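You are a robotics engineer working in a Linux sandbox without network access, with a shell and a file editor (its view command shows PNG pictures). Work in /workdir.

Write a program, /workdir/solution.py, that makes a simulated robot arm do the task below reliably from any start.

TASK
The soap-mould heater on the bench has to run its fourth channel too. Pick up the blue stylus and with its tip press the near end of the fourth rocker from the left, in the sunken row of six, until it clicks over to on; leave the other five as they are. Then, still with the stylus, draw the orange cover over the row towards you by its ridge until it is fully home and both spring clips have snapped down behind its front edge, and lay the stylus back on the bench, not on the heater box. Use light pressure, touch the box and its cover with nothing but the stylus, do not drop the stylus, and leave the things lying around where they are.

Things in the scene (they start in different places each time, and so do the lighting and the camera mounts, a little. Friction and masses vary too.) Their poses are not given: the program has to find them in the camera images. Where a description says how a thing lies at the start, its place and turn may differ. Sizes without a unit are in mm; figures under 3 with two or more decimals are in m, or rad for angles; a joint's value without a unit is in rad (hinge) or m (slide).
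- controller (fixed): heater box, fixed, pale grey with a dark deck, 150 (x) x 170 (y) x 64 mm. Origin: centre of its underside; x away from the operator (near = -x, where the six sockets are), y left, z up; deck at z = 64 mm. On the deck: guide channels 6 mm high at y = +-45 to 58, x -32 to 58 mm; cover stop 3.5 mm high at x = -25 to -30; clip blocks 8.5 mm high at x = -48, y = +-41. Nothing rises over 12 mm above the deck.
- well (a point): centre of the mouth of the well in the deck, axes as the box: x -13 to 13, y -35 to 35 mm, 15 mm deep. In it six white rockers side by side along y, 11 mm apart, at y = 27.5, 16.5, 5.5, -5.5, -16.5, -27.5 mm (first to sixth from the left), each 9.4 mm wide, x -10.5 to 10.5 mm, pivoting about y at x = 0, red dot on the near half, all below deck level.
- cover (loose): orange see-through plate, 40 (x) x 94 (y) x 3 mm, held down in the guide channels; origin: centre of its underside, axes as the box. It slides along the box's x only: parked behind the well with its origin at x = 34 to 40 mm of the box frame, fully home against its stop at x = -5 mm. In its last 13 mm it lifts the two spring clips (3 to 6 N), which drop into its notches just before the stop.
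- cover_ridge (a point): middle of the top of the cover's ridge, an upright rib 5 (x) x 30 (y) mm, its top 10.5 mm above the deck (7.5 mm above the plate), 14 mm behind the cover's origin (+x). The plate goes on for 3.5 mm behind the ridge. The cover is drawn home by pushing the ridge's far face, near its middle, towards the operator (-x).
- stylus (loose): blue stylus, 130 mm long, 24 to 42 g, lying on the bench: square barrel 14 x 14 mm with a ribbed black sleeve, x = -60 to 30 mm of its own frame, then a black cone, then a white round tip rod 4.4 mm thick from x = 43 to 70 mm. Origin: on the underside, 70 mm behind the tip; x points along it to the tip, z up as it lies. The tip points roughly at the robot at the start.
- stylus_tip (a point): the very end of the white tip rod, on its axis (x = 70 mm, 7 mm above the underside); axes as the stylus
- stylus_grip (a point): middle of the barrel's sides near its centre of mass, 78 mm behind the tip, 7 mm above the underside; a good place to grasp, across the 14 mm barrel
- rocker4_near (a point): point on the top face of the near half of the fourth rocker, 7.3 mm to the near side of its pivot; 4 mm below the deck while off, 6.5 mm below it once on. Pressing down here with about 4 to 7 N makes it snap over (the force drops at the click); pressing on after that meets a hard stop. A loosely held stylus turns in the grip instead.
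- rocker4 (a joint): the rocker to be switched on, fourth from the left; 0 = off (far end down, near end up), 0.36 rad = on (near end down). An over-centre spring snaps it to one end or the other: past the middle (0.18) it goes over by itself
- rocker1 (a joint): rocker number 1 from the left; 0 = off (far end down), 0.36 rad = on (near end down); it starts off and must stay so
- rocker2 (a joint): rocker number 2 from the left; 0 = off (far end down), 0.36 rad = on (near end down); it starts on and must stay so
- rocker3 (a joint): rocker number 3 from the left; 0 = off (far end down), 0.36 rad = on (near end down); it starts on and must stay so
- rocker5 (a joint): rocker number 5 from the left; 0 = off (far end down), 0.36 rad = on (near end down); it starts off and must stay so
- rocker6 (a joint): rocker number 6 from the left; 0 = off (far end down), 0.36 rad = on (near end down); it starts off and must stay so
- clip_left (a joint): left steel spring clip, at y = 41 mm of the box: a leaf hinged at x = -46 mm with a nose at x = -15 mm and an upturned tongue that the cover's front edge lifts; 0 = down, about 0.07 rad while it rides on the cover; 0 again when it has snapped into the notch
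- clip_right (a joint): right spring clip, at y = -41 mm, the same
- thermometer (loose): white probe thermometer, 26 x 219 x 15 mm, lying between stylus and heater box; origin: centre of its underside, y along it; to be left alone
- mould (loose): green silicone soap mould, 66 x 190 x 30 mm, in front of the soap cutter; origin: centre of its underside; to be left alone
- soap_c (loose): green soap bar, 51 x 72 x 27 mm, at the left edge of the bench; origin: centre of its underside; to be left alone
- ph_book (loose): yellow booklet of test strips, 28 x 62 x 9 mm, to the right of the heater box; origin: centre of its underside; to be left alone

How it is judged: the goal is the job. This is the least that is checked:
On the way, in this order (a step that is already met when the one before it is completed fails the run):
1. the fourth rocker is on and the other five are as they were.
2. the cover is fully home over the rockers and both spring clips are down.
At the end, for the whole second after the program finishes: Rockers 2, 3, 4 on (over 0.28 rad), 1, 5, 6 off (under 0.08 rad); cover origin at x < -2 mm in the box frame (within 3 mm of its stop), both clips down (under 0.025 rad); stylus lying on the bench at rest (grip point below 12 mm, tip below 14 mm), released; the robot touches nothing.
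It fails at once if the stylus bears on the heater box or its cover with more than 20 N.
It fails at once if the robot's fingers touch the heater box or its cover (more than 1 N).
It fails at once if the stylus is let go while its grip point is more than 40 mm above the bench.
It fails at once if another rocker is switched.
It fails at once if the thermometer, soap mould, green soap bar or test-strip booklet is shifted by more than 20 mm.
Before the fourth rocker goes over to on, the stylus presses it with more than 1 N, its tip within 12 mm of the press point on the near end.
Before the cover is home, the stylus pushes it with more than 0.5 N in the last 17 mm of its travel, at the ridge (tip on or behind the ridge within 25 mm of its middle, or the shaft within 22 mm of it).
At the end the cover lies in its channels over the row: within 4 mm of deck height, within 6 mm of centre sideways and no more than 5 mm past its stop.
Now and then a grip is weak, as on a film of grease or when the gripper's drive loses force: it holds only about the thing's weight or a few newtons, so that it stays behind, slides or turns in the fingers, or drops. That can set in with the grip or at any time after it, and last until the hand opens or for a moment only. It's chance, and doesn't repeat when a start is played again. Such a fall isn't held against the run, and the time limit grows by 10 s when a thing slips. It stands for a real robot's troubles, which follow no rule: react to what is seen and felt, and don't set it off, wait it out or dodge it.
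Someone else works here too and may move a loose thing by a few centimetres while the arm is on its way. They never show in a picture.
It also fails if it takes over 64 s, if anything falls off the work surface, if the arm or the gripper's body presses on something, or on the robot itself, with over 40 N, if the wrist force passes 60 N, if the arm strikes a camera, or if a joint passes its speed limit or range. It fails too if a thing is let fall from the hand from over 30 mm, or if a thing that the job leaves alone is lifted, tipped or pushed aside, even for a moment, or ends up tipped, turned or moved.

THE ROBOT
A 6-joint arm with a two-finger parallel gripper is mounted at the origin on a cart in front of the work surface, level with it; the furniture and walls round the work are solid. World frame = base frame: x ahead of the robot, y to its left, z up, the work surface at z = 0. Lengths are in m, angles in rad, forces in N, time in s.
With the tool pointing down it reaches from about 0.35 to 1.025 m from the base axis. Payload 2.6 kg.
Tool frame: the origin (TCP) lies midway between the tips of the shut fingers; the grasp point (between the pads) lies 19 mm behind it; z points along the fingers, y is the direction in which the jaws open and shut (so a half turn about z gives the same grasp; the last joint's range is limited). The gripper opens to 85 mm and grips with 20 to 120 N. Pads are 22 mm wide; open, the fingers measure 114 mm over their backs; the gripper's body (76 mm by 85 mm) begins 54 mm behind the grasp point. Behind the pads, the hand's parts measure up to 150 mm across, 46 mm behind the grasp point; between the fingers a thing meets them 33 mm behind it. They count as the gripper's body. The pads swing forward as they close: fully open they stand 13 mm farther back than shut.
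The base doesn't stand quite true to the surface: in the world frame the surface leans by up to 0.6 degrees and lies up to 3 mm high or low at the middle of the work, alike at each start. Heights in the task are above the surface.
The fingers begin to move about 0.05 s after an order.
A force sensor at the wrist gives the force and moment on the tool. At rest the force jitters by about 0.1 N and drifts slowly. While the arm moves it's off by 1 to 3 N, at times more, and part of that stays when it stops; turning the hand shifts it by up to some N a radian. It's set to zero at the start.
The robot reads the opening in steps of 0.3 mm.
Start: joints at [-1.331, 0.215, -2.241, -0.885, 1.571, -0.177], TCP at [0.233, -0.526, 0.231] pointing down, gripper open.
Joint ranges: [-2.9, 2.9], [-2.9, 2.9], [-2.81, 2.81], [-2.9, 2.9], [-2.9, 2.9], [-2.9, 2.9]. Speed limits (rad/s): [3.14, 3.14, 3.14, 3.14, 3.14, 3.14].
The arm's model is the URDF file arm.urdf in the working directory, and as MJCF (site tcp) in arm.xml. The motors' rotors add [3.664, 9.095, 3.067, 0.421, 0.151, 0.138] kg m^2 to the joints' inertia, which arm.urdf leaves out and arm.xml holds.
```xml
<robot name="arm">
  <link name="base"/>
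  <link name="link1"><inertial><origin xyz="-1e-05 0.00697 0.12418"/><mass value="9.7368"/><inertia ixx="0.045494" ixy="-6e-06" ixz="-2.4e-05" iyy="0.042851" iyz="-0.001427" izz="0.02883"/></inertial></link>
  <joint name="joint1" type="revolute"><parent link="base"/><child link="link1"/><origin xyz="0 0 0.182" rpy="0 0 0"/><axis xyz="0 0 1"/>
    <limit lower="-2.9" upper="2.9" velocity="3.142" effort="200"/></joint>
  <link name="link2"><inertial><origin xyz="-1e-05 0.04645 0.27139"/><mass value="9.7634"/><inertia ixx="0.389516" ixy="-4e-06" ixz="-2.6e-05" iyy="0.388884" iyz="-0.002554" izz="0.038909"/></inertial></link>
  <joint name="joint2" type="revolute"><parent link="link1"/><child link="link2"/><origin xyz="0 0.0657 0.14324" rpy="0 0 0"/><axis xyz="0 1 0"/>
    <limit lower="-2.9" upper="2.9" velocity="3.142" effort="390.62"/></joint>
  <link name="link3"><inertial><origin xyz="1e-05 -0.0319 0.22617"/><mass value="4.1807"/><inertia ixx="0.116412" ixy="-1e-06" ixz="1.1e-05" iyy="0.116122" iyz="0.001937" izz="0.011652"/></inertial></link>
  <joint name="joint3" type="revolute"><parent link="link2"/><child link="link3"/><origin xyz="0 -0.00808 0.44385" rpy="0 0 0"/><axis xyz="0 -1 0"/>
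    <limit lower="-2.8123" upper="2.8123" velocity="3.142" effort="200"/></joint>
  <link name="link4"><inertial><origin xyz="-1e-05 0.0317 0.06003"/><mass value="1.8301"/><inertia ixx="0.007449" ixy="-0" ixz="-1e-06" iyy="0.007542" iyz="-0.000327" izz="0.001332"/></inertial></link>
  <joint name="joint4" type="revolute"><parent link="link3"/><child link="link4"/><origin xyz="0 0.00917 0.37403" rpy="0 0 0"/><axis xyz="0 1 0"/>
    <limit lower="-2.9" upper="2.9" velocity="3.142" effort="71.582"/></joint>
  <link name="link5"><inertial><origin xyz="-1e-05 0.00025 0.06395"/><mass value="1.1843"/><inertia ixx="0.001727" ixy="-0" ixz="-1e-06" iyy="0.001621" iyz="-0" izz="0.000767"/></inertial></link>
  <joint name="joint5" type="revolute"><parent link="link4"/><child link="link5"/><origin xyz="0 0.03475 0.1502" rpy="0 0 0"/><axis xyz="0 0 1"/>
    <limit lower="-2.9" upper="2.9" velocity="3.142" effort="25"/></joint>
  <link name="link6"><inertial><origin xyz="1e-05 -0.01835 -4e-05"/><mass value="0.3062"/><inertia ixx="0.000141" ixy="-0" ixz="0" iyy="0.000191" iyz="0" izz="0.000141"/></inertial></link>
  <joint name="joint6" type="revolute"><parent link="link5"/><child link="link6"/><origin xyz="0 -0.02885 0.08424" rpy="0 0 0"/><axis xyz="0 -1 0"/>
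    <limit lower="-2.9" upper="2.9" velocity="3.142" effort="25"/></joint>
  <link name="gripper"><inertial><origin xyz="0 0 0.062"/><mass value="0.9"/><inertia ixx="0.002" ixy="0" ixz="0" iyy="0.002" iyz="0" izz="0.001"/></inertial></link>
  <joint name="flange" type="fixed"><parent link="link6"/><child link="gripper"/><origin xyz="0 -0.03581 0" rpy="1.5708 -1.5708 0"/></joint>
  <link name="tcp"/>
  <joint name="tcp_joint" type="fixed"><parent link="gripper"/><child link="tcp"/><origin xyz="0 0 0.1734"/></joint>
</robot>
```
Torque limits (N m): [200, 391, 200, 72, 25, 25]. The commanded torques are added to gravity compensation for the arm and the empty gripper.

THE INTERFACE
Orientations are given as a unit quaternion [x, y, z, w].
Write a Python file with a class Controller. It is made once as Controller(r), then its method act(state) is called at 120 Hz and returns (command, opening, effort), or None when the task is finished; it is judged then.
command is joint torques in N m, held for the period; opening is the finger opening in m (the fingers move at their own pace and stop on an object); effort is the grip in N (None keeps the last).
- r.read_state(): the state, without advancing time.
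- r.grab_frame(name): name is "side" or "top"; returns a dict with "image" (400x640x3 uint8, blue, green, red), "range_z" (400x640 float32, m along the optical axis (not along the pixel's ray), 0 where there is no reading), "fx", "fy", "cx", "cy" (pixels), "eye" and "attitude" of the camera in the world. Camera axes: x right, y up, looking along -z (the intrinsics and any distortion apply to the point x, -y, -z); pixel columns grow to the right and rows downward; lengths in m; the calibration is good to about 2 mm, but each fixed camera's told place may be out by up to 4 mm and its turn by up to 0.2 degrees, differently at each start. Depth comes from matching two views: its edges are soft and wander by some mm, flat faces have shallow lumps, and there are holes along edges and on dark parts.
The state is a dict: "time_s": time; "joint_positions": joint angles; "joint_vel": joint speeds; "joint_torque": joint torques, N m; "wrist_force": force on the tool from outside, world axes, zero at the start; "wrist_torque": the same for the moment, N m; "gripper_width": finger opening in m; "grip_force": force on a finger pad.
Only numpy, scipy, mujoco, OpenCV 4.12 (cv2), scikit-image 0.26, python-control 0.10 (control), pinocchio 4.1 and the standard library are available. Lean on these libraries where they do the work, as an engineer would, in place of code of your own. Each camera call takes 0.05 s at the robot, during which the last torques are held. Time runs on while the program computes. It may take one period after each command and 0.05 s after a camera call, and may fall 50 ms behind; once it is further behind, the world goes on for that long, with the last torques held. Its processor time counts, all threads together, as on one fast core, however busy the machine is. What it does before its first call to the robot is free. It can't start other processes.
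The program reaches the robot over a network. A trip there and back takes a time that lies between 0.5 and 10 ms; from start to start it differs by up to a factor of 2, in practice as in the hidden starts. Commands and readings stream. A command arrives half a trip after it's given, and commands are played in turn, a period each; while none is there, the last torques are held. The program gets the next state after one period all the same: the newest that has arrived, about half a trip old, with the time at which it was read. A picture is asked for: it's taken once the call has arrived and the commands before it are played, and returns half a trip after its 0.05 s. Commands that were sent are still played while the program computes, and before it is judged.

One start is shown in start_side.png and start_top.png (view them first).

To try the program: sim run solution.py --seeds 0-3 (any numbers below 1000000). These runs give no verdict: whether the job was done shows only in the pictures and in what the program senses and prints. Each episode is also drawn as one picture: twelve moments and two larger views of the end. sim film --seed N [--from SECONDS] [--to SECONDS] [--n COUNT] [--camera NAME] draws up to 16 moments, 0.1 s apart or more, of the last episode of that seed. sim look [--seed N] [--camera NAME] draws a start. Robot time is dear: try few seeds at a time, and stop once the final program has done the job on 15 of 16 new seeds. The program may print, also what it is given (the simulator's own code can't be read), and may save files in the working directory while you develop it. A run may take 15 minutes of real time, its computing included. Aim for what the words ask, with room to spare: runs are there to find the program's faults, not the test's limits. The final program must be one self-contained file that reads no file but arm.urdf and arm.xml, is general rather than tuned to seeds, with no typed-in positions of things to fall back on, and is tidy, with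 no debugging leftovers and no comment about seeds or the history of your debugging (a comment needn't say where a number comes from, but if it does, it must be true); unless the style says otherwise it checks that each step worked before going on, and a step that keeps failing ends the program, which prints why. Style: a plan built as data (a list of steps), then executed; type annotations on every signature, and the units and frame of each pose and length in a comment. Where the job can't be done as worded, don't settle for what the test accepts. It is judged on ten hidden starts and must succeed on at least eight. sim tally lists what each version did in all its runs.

```bash
cd /workdir; ls -la; cat arm.xml; sim --help; nproc
```

View /workdir/start_side.png

View /workdir/start_top.png

```text
total 832
drwxr-xr-x  3 agent agent   4096 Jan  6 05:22 .
drwxr-xr-x 23 root  root    4096 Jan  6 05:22 ..
-rw-r--r--  1 agent agent   3045 Jan  1  1970 arm.urdf
-rw-r--r--  1 agent agent   2092 Jan  1  1970 arm.xml
drwxr-xr-x  2 agent agent   4096 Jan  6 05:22 pics
-rw-r--r--  1 agent agent 373017 Jan  1  1970 start_side.png
-rw-r--r--  1 agent agent 451774 Jan  1  1970 start_top.png
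<mujoco model="arm">
  <compiler angle="radian" eulerseq="XYZ"/>
  <worldbody>
    <body name="link1" pos="0 0 0.182" euler="0 0 0">
      <joint name="joint1" axis="0 0 1" range="-2.9 2.9" armature="3.66"/>
      <inertial pos="-1e-05 0.00697 0.12418" mass="9.7368" fullinertia="0.045494 0.042851 0.02883 -6e-06 -2.4e-05 -0.001427"/>
      <body name="link2" pos="0 0.0657 0.14324" euler="0 0 0">
        <joint name="joint2" axis="0 1 0" range="-2.9 2.9" armature="9.1"/>
        <inertial pos="-1e-05 0.04645 0.27139" mass="9.7634" fullinertia="0.389516 0.388884 0.038909 -4e-06 -2.6e-05 -0.002554"/>
        <body name="link3" pos="0 -0.00808 0.44385" euler="0 0 0">
          <joint name="joint3" axis="0 -1 0" range="-2.8123 2.8123" armature="3.07"/>
          <inertial pos="1e-05 -0.0319 0.22617" mass="4.1807" fullinertia="0.116412 0.116122 0.011652 -1e-06 1.1e-05 0.001937"/>
          <body name="link4" pos="0 0.00917 0.37403" euler="0 0 0">
            <joint name="joint4" axis="0 1 0" range="-2.9 2.9" armature="0.421"/>
            <inertial pos="-1e-05 0.0317 0.06003" mass="1.8301" fullinertia="0.007449 0.007542 0.001332 -0 -1e-06 -0.000327"/>
            <body name="link5" pos="0 0.03475 0.1502" euler="0 0 0">
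              <joint name="joint5" axis="0 0 1" range="-2.9 2.9" armature="0.151"/>
              <inertial pos="-1e-05 0.00025 0.06395" mass="1.1843" fullinertia="0.001727 0.001621 0.000767 -0 -1e-06 -0"/>
              <body name="link6" pos="0 -0.02885 0.08424" euler="0 0 0">
                <joint name="joint6" axis="0 -1 0" range="-2.9 2.9" armature="0.138"/>
                <inertial pos="1e-05 -0.01835 -4e-05" mass="0.3062" fullinertia="0.000141 0.000191 0.000141 -0 0 0"/>
                <body name="gripper" pos="0 -0.03581 0" euler="1.5708 -1.5708 0">
                  <inertial pos="0 0 0.062" mass="0.9" diaginertia="0.002 0.002 0.001"/>
                  <site name="tcp" pos="0 0 0.1734"/>
                </body>
              </body>
            </body>
          </body>
        </body>
      </body>
    </body>
  </worldbody>
</mujoco>usage: sim [-h] {run,look,film,tally} ...

positional arguments:
  {run,look,film,tally}

options:
  -h, --help            show this help message and exit
4
```

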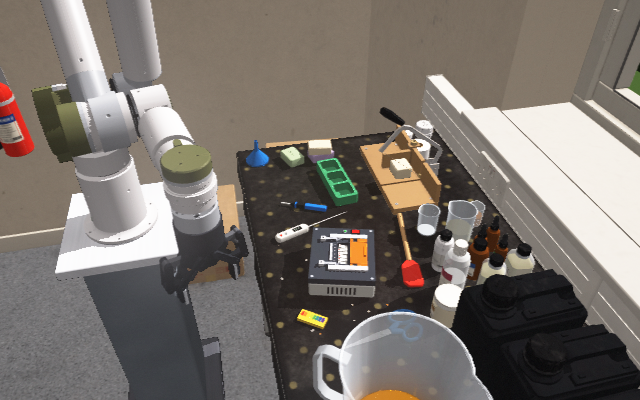

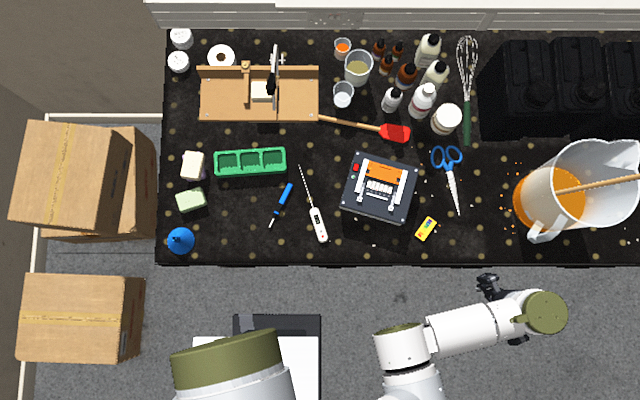

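```bash
cd /workdir; for c in run look film tally; do sim $c --help; done; ls pics; python -c "import matplotlib; print(matplotlib.__version__)"; python --version
cat > cap.py <<'E'
import numpy as np, pickle, time, os
class Controller:
    def __init__(s, r):
        s.r=r
        d={'state':r.read_state()}
        for n in ('side','top'):
            d[n]=[r.grab_frame(n) for _ in range(3)]
        print(d['state'])
        for n in ('side','top'):
            print({k:v for k,v in d[n][0].items() if k not in('image','range_z')})
        os.makedirs('data',exist_ok=True)
        pickle.dump(d,open('data/cap_%d.pkl'%time.time_ns(),'wb'))
    def act(s,st): return None
E
sim run cap.py --seeds 0-5; ls data pics
```

```text
usage: sim run [-h] [--seeds SEEDS] [--film] program

positional arguments:
  program

options:
  -h, --help     show this help message and exit
  --seeds SEEDS
  --film
usage: sim look [-h] [--seed SEED] [--camera CAMERA]

options:
  -h, --help       show this help message and exit
  --seed SEED
  --camera CAMERA
usage: sim film [-h] [--seed SEED] [--from START] [--to STOP] [--n N]
                [--camera CAMERA]

options:
  -h, --help       show this help message and exit
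  --seed SEED
  --from START
  --to STOP
  --n N
  --camera CAMERA
usage: sim tally [-h] [program]

positional arguments:
  program

options:
  -h, --help  show this help message and exit
3.11.2
Python 3.13.15
seed 0: ran (1.63 s)
  peaks (forces smoothed over 0.04 s; joint_speed as a share of its limit): {'wrist_N': 0.83, 'joint_speed': 0.01}
  printed:
    {'time_s': 0.0, 'joint_positions': array([-1.33045921,  0.22085634, -2.24647658, -0.88158097,  1.57080523,
           -0.1775203 ]), 'joint_vel': array([ 1.21780417e-03, -7.04093999e-04, -2.45925404e-03, -1.01769318e-03,
           -2.02687165e-03, -7.98420139e-05]), 'joint_torque': array([ 6.14410549e-02, -3.43034745e+01,  2.16169767e+01, -5.68511162e+00,
           -5.10798615e-03,  1.94466466e-02]), 'wrist_force': array([0., 0., 0.]), 'wrist_torque': array([-8.96899498e-05, -1.26196625e-03,  7.63376508e-04]), 'grip_force': 0.0, 'gripper_width': 0.08539999999999999}
    {'fx': 513.702309589067, 'fy': 513.702309589067, 'cx': 320.7105018604435, 'cy': 201.48730127800087, 'eye': array([ 0.28380777, -1.15359566,  0.89914173]), 'attitude': array([ 0.42902353, -0.03940658, -0.10939315,  0.89577847])}
    {'fx': 522.8780955361251, 'fy': 522.8780955361251, 'cx': 313.96094706017846, 'cy': 194.14437222485236, 'eye': array([ 0.29263234, -0.13799392,  1.37027631]), 'attitude': array([ 0.06149375, -0.05931939, -0.70318691,  0.70585261])}
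seed 1: ran (1.62 s)
  peaks (forces smoothed over 0.04 s; joint_speed as a share of its limit): {'wrist_N': 0.83, 'joint_speed': 0.01}
  printed:
    {'time_s': 0.0, 'joint_positions': array([-1.33044965,  0.2208651 , -2.24648992, -0.88159048,  1.57080793,
           -0.17749501]), 'joint_vel': array([-0.00045719,  0.00047666, -0.00210201, -0.00011042,  0.0026341 ,
            0.00203361]), 'joint_torque': array([  0.07202586, -34.36748081,  21.64113495,  -5.67786284,
             0.04882984,   0.04537653]), 'wrist_force': array([0., 0., 0.]), 'wrist_torque': array([0.01462691, 0.00975071, 0.00551158]), 'grip_force': 0.0, 'gripper_width': 0.08539999999999999}
    {'fx': 513.702309589067, 'fy': 513.702309589067, 'cx': 320.7105018604435, 'cy': 201.48730127800087, 'eye': array([ 0.30144581, -1.14851461,  0.92204498]), 'attitude': array([ 0.41505606, -0.03763472, -0.09853924,  0.9036604 ])}
    {'fx': 522.8780955361251, 'fy': 522.8780955361251, 'cx': 313.96094706017846, 'cy': 194.14437222485236, 'eye': array([ 0.29486787, -0.14942434,  1.36731056]), 'attitude': array([-0.05118287,  0.05220227,  0.71193958, -0.69842485])}
seed 2: ran (1.64 s)
  peaks (forces smoothed over 0.04 s; joint_speed as a share of its limit): {'wrist_N': 0.83, 'joint_speed': 0.01}
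  printed:
    {'time_s': 0.0, 'joint_positions': array([-1.33043678,  0.22086543, -2.24648377, -0.88158186,  1.57079752,
           -0.17748734]), 'joint_vel': array([-0.00075924, -0.00103563,  0.00150667,  0.00086432,  0.00146045,
           -0.00186088]), 'joint_torque': array([ 6.16164033e-02, -3.44105065e+01,  2.16150692e+01, -5.68608468e+00,
           -6.78966773e-04, -3.52378347e-02]), 'wrist_force': array([0., 0., 0.]), 'wrist_torque': array([-0.00022454,  0.00212497,  0.00160243]), 'grip_force': 0.0, 'gripper_width': 0.08539999999999999}
    {'fx': 513.702309589067, 'fy': 513.702309589067, 'cx': 320.7105018604435, 'cy': 201.48730127800087, 'eye': array([ 0.30594584, -1.15477202,  0.91672397]), 'attitude': array([ 0.43287285, -0.03867359, -0.10278175,  0.89474095])}
    {'fx': 522.8780955361251, 'fy': 522.8780955361251, 'cx': 313.96094706017846, 'cy': 194.14437222485236, 'eye': array([ 0.27951615, -0.15613013,  1.39398573]), 'attitude': array([-0.06190093,  0.05492375,  0.71510787, -0.69409825])}
seed 3: ran (1.64 s)
  peaks (forces smoothed over 0.04 s; joint_speed as a share of its limit): {'wrist_N': 0.83, 'joint_speed': 0.01}
  printed:
    {'time_s': 0.0, 'joint_positions': array([-1.33044606,  0.22086371, -2.24649332, -0.88158295,  1.57082079,
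           -0.17750004]), 'joint_vel': array([-0.00115813,  0.00125989,  0.00023145,  0.00134648, -0.00048572,
           -0.00129207]), 'joint_torque': array([ 2.07633490e-02, -3.44827940e+01,  2.16040728e+01, -5.63132372e+00,
            2.23543488e-02, -7.07748244e-03]), 'wrist_force': array([0., 0., 0.]), 'wrist_torque': array([-0.01151495,  0.00180356,  0.00877814]), 'grip_force': 0.0, 'gripper_width': 0.08539999999999999}
    {'fx': 513.702309589067, 'fy': 513.702309589067, 'cx': 320.7105018604435, 'cy': 201.48730127800087, 'eye': array([ 0.28353466, -1.15810316,  0.9131629 ]), 'attitude': array([ 0.42554684, -0.05189197, -0.09003055,  0.89895028])}
    {'fx': 522.8780955361251, 'fy': 522.8780955361251, 'cx': 313.96094706017846, 'cy': 194.14437222485236, 'eye': array([ 0.29497632, -0.15665648,  1.38924652]), 'attitude': array([-0.05774224,  0.05070137,  0.70969551, -0.70030528])}
seed 4: ran (1.63 s)
  peaks (forces smoothed over 0.04 s; joint_speed as a share of its limit): {'wrist_N': 0.83, 'joint_speed': 0.01}
  printed:
    {'time_s': 0.0, 'joint_positions': array([-1.3304474 ,  0.22086551, -2.24648647, -0.88157528,  1.57080992,
           -0.1775007 ]), 'joint_vel': array([-0.00025815,  0.00062324, -0.00072258, -0.00109079, -0.00112517,
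            0.00049633]), 'joint_torque': array([ 5.31039694e-02, -3.44483785e+01,  2.16038542e+01, -5.66672815e+00,
           -4.43311199e-02, -2.67881198e-02]), 'wrist_force': array([0., 0., 0.]), 'wrist_torque': array([ 0.00204266, -0.00382046,  0.01787787]), 'grip_force': 0.0, 'gripper_width': 0.08539999999999999}
    {'fx': 513.702309589067, 'fy': 513.702309589067, 'cx': 320.7105018604435, 'cy': 201.48730127800087, 'eye': array([ 0.29055797, -1.14655839,  0.92261432]), 'attitude': array([ 0.4222975 , -0.05077232, -0.09443361,  0.90009404])}
    {'fx': 522.8780955361251, 'fy': 522.8780955361251, 'cx': 313.96094706017846, 'cy': 194.14437222485236, 'eye': array([ 0.29663547, -0.15091414,  1.36476607]), 'attitude': array([-0.06053998,  0.06151578,  0.71542428, -0.69333889])}
seed 5: ran (1.64 s)
  peaks (forces smoothed over 0.04 s; joint_speed as a share of its limit): {'wrist_N': 0.83, 'joint_speed': 0.01}
  printed:
    {'time_s': 0.0, 'joint_positions': array([-1.33044534,  0.22085537, -2.24648895, -0.88159753,  1.57081174,
           -0.17751271]), 'joint_vel': array([ 0.00066475,  0.00260598, -0.0012145 , -0.00217148,  0.00073929,
           -0.00011793]), 'joint_torque': array([ 5.79320655e-02, -3.45378386e+01,  2.15549645e+01, -5.64423081e+00,
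           -5.74317008e-02,  2.26467655e-02]), 'wrist_force': array([0., 0., 0.]), 'wrist_torque': array([-0.0172055 , -0.00605136, -0.00146787]), 'grip_force': 0.0, 'gripper_width': 0.08539999999999999}
    {'fx': 513.702309589067, 'fy': 513.702309589067, 'cx': 320.7105018604435, 'cy': 201.48730127800087, 'eye': array([ 0.31342762, -1.15843361,  0.90670554]), 'attitude': array([ 0.43206674, -0.03252659, -0.09263728,  0.89648128])}
    {'fx': 522.8780955361251, 'fy': 522.8780955361251, 'cx': 313.96094706017846, 'cy': 194.14437222485236, 'eye': array([ 0.27056967, -0.15051954,  1.3943162 ]), 'attitude': array([-0.06377862,  0.06183624,  0.71086376, -0.69769712])}
6 run
data:
cap_1799212956339797962.pkl
cap_1799212956409463741.pkl
cap_1799212956411692123.pkl
cap_1799212956420952650.pkl
cap_1799212962448935021.pkl
cap_1799212962494524504.pkl

pics:
```

```bash
cd /workdir; cat > v.py <<'E'
import numpy as np, pickle, glob, cv2
from scipy.spatial.transform import Rotation as Rot
D=[pickle.load(open(f,'rb')) for f in sorted(glob.glob('data/cap_*'))]
def cloud(f):
    z=f['range_z'];v,u=np.mgrid[:400,:640]
    p=np.stack([(u-f['cx'])/f['fx']*z,-(v-f['cy'])/f['fy']*z,-z],-1)
    return p@Rot.from_quat(f['attitude']).as_matrix().T+f['eye']
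def proj(f,P):
    p=(np.asarray(P)-f['eye'])@Rot.from_quat(f['attitude']).as_matrix()
    return np.stack([f['cx']+f['fx']*p[...,0]/-p[...,2],f['cy']-f['fy']*p[...,1]/-p[...,2]],-1)
if __name__=='__main__':
    print(D[0]['top'][0].keys())
    cv2.imwrite('pics/a.png',np.vstack([np.hstack([cv2.resize(D[i*2+j]['top'][0]['image'][110:280,200:480],None,fx=3,fy=3,interpolation=cv2.INTER_CUBIC) for j in range(2)]) for i in range(3)]))
    cv2.imwrite('pics/b.png',np.vstack([np.hstack([cv2.resize(D[i*2+j]['side'][0]['image'][170:340,200:480],None,fx=3,fy=3,interpolation=cv2.INTER_CUBIC) for j in range(2)]) for i in range(3)]))
    o=[]
    for n,sl in(('top',np.s_[110:280,200:480]),('side',np.s_[170:340,200:480])):
      r=[]
      for k in range(2):
        f=D[0][n][k];P=cloud(f);h=np.clip((P[...,2]+.01)/.1*255,0,255).astype('u1');c=cv2.applyColorMap(h,cv2.COLORMAP_TURBO);c[f['range_z']==0]=0
        r.append(cv2.resize(c[sl],None,fx=3,fy=3,interpolation=0))
      o.append(np.hstack(r))
    cv2.imwrite('pics/c.png',np.vstack(o))
    print(np.std(D[0]['top'][0]['image'].astype(float)-D[0]['top'][1]['image']))
E
python v.py
```

View /workdir/pics/a.png

View /workdir/pics/b.png

View /workdir/pics/c.png

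```text
dict_keys(['image', 'range_z', 'fx', 'fy', 'cx', 'cy', 'eye', 'attitude'])
3.212429415033932
```

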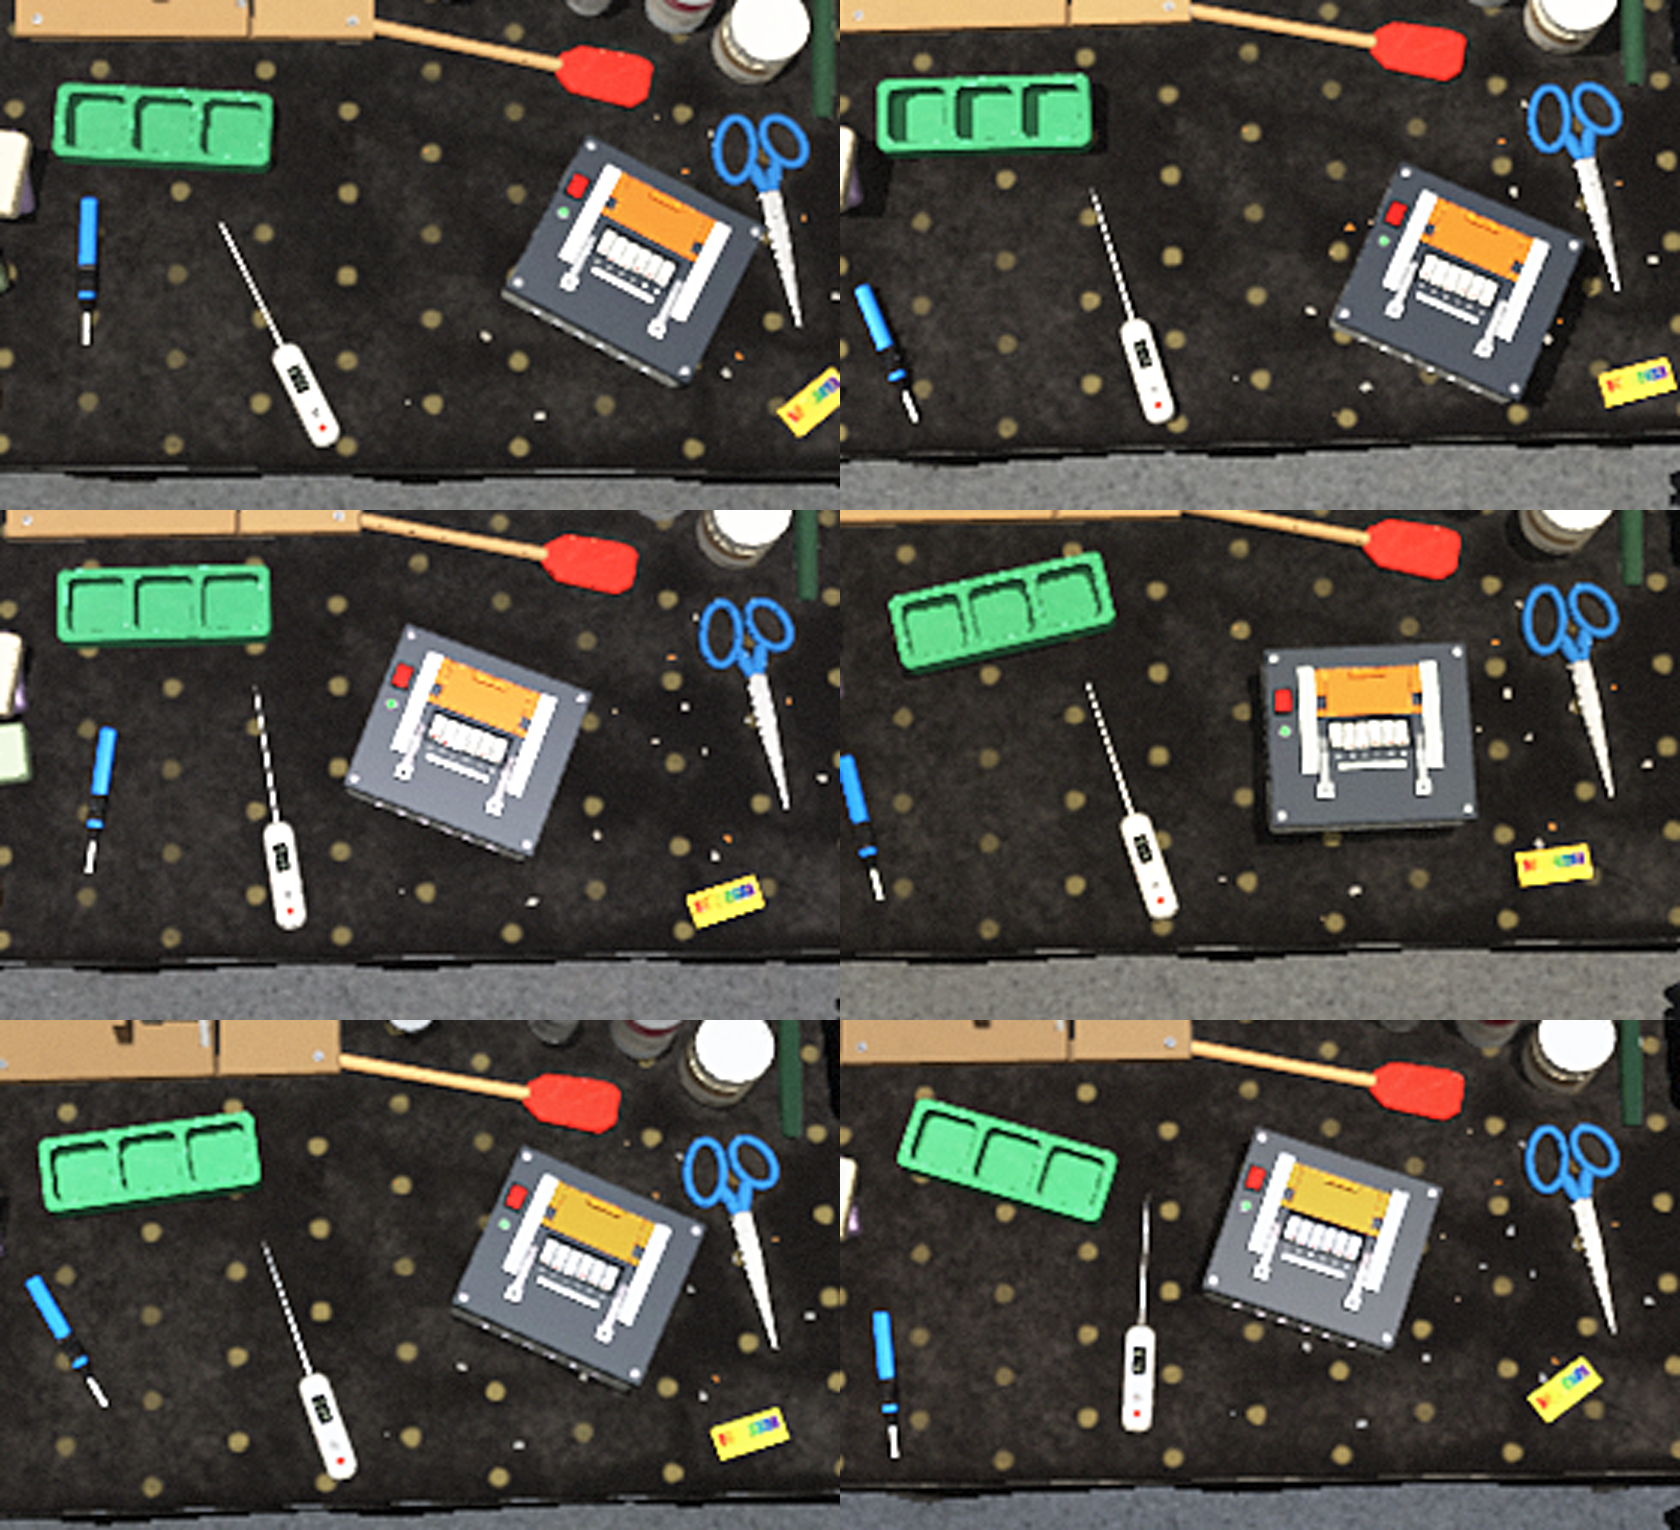

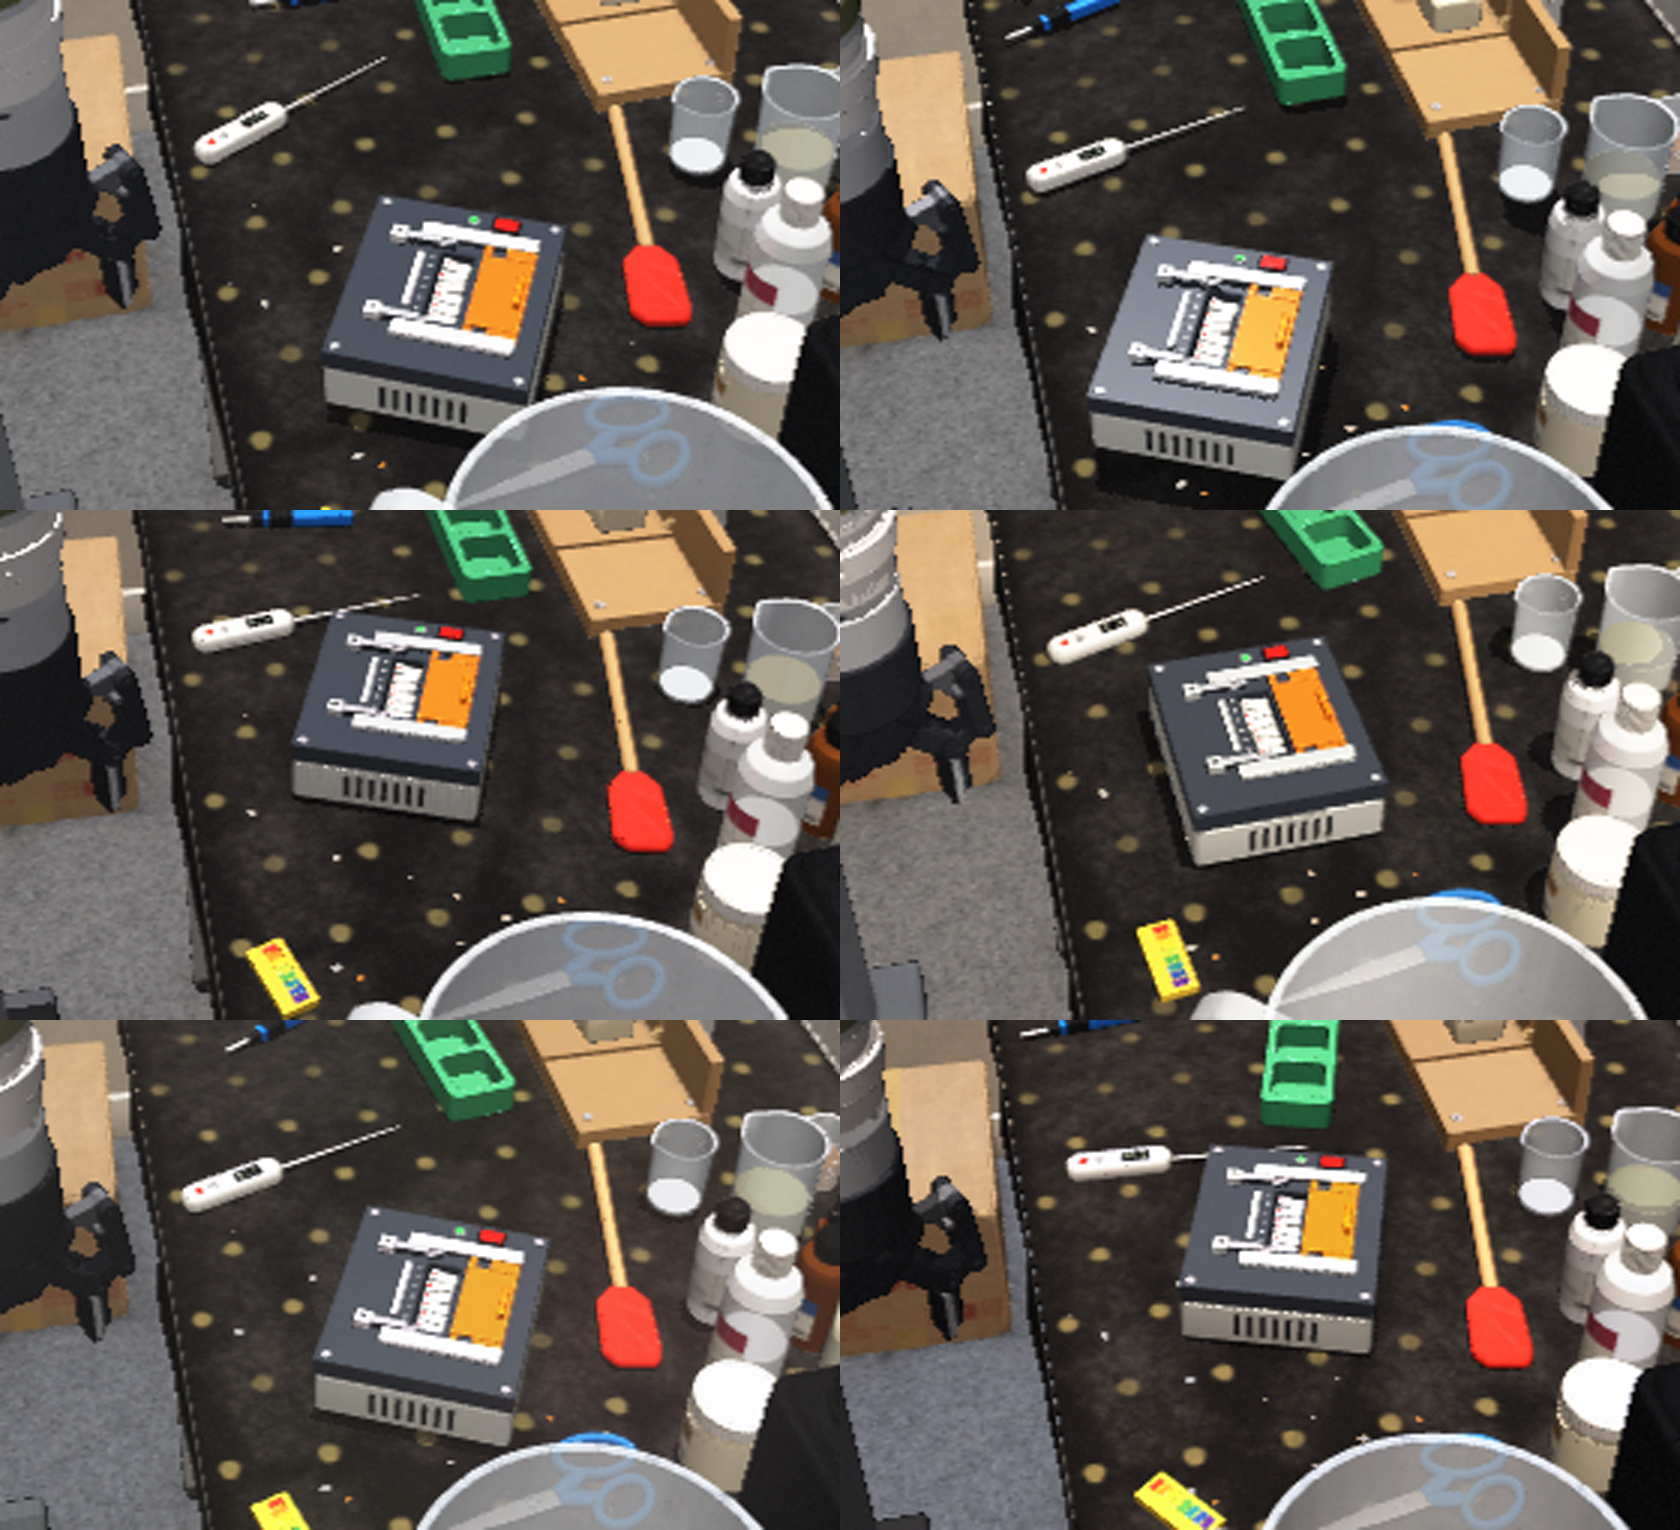

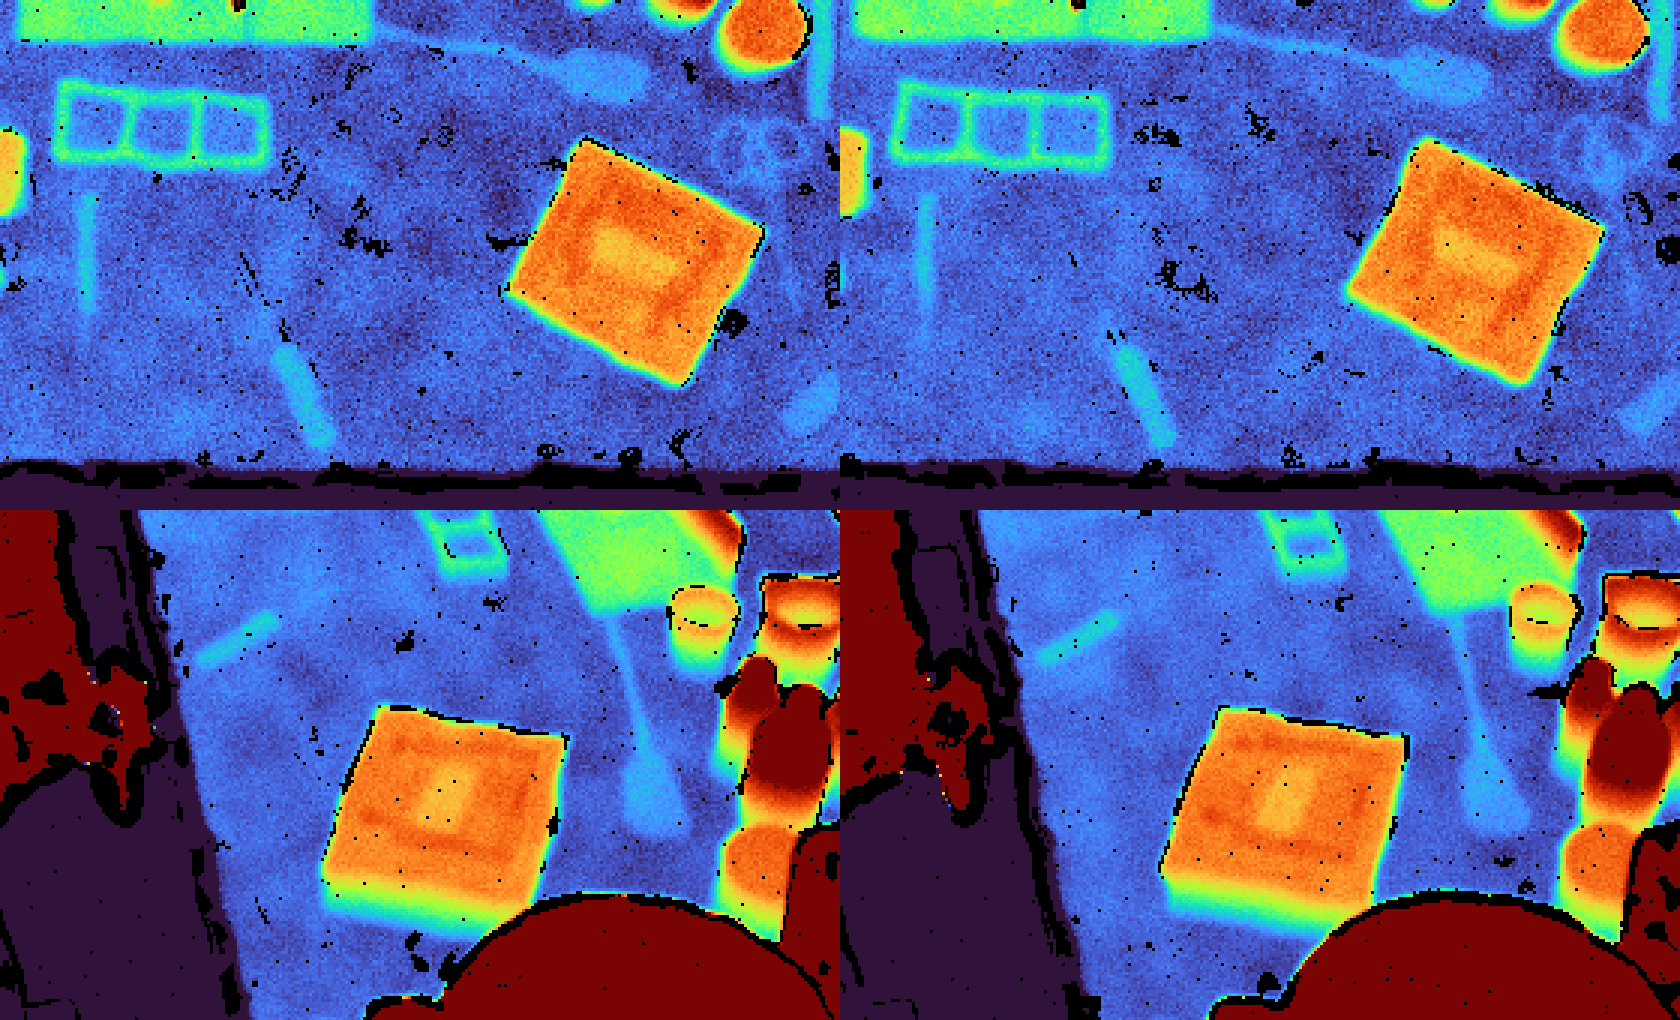

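```bash
cd /workdir; cat > v2.py <<'E'
from v import *
from scipy import ndimage as ni
out=[];st=[]
for d in D:
    f=d['top'][0];P=cloud(f);ok=f['range_z']>0
    for n in ('top','side'):
        Q=cloud(d[n][0]);m=(d[n][0]['range_z']>0)&(abs(Q[...,2])<.01)&(Q[...,0]>.42)&(Q[...,0]<.75)&(abs(Q[...,1]+.05)<.35)
        q=Q[m];A=np.c_[q[:,0]-.55,q[:,1],np.ones(len(q))];c=np.linalg.lstsq(A,q[:,2],rcond=None)[0];print(n,(c*1000).round(1),end=' ')
    m=(ok&(P[...,2]>.05)&(P[...,2]<.085)).astype('u1');m=cv2.morphologyEx(m,cv2.MORPH_CLOSE,np.ones((3,3)));m=cv2.morphologyEx(m,cv2.MORPH_OPEN,np.ones((5,5)))
    n,l=cv2.connectedComponents(m)
    for i in range(1,n):
        q=P[(l==i)&ok]
        (cx,cy),(a,b),t=cv2.minAreaRect(q[:,:2].astype('f4'))
        if abs(min(a,b)-.15)<.02 and abs(max(a,b)-.17)<.02:
            t=np.radians((t+45)%90-45);z=np.median(q[:,2]);print(np.round([cx,cy,a,b,np.degrees(t),z],4))
            X,Y=np.mgrid[.09:-.09:-.0003,.1:-.1:-.0003]
            W=np.stack([cx+X*np.cos(t)-Y*np.sin(t),cy+X*np.sin(t)+Y*np.cos(t),X*0+z+.002],-1)
            uv=proj(f,W).astype('f4');out.append(cv2.remap(f['image'],uv[...,0],uv[...,1],cv2.INTER_CUBIC))
    im=f['image'].astype(float);b=(im[...,0]-im[...,2]>80)&(P[...,1]>-.1)&(P[...,2]<.02)
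    l,n=ni.label(b);i=np.argmax(np.bincount(l.ravel())[1:])+1;q=P[l==i];c=q.mean(0);a=np.linalg.svd((q-c)[:,:2])[2][0];a*=-np.sign(a[0]);print('   sty',c.round(3),np.degrees(np.arctan2(-a[1],-a[0])).round(1),im[l==i].mean(0).round())
    Y,X=np.mgrid[.02:-.02:-.00025,-.05:.117:.00025]
    W=np.stack([c[0]+X*a[0]-Y*a[1],c[1]+X*a[1]+Y*a[0],X*0+.012],-1);uv=proj(f,W).astype('f4');st.append(cv2.remap(f['image'],uv[...,0],uv[...,1],cv2.INTER_CUBIC))
cv2.imwrite('pics/a.png',np.vstack([np.hstack(out[:3]),np.hstack(out[3:])]))
cv2.imwrite('pics/b.png',np.vstack(st))
E
python v2.py; sim look --seed 0 --camera top; sim look --camera x; ls pics
```

View /workdir/pics/a.png

View /workdir/pics/b.png

```text
top [-1.8  4.2  1.7] side [-4.5  5.   3.1] [  0.5138  -0.3804   0.1749   0.1548 -27.5355   0.0645]
   sty [0.397 0.195 0.013] 19.5 [189. 110.  38.]
top [-1.5  5.4  5.2] side [0.7 8.  5. ] [  0.4711  -0.3815   0.1704   0.1516 -26.462    0.0678]
   sty [0.466 0.13  0.015] 26.7 [236. 170.  67.]
top [-3.6  0.8  5.5] side [ 4.2  1.7 -0. ] [  0.5192  -0.2519   0.1745   0.1551 -21.5184   0.0705]
   sty [0.514 0.068 0.015] -7.1 [240. 174.  73.]
top [-2.3  6.  -0.2] side [-1.   2.3 -0.7] [ 0.5108 -0.3096  0.1506  0.1707  2.2465  0.0622]
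   sty [0.392 0.2   0.012] -14.5 [192. 116.  38.]
top [-0.2  4.3 -0.9] side [2.4 1.7 1. ] [  0.5249  -0.3553   0.1688   0.1555 -25.9446   0.061 ]
   sty [0.393 0.197 0.012] 24.1 [202. 116.  35.]
top [-1.8  1.4 -3.8] side [-2.2  4.9  3.4] [  0.5398  -0.2702   0.1702   0.1501 -19.2799   0.0583]
   sty [0.393 0.195 0.009] -3.5 [198. 117.  37.]
picture: /workdir/pics/look_1.png
a.png
b.png
c.png
look_1.png
refused: cameras: side, top
```

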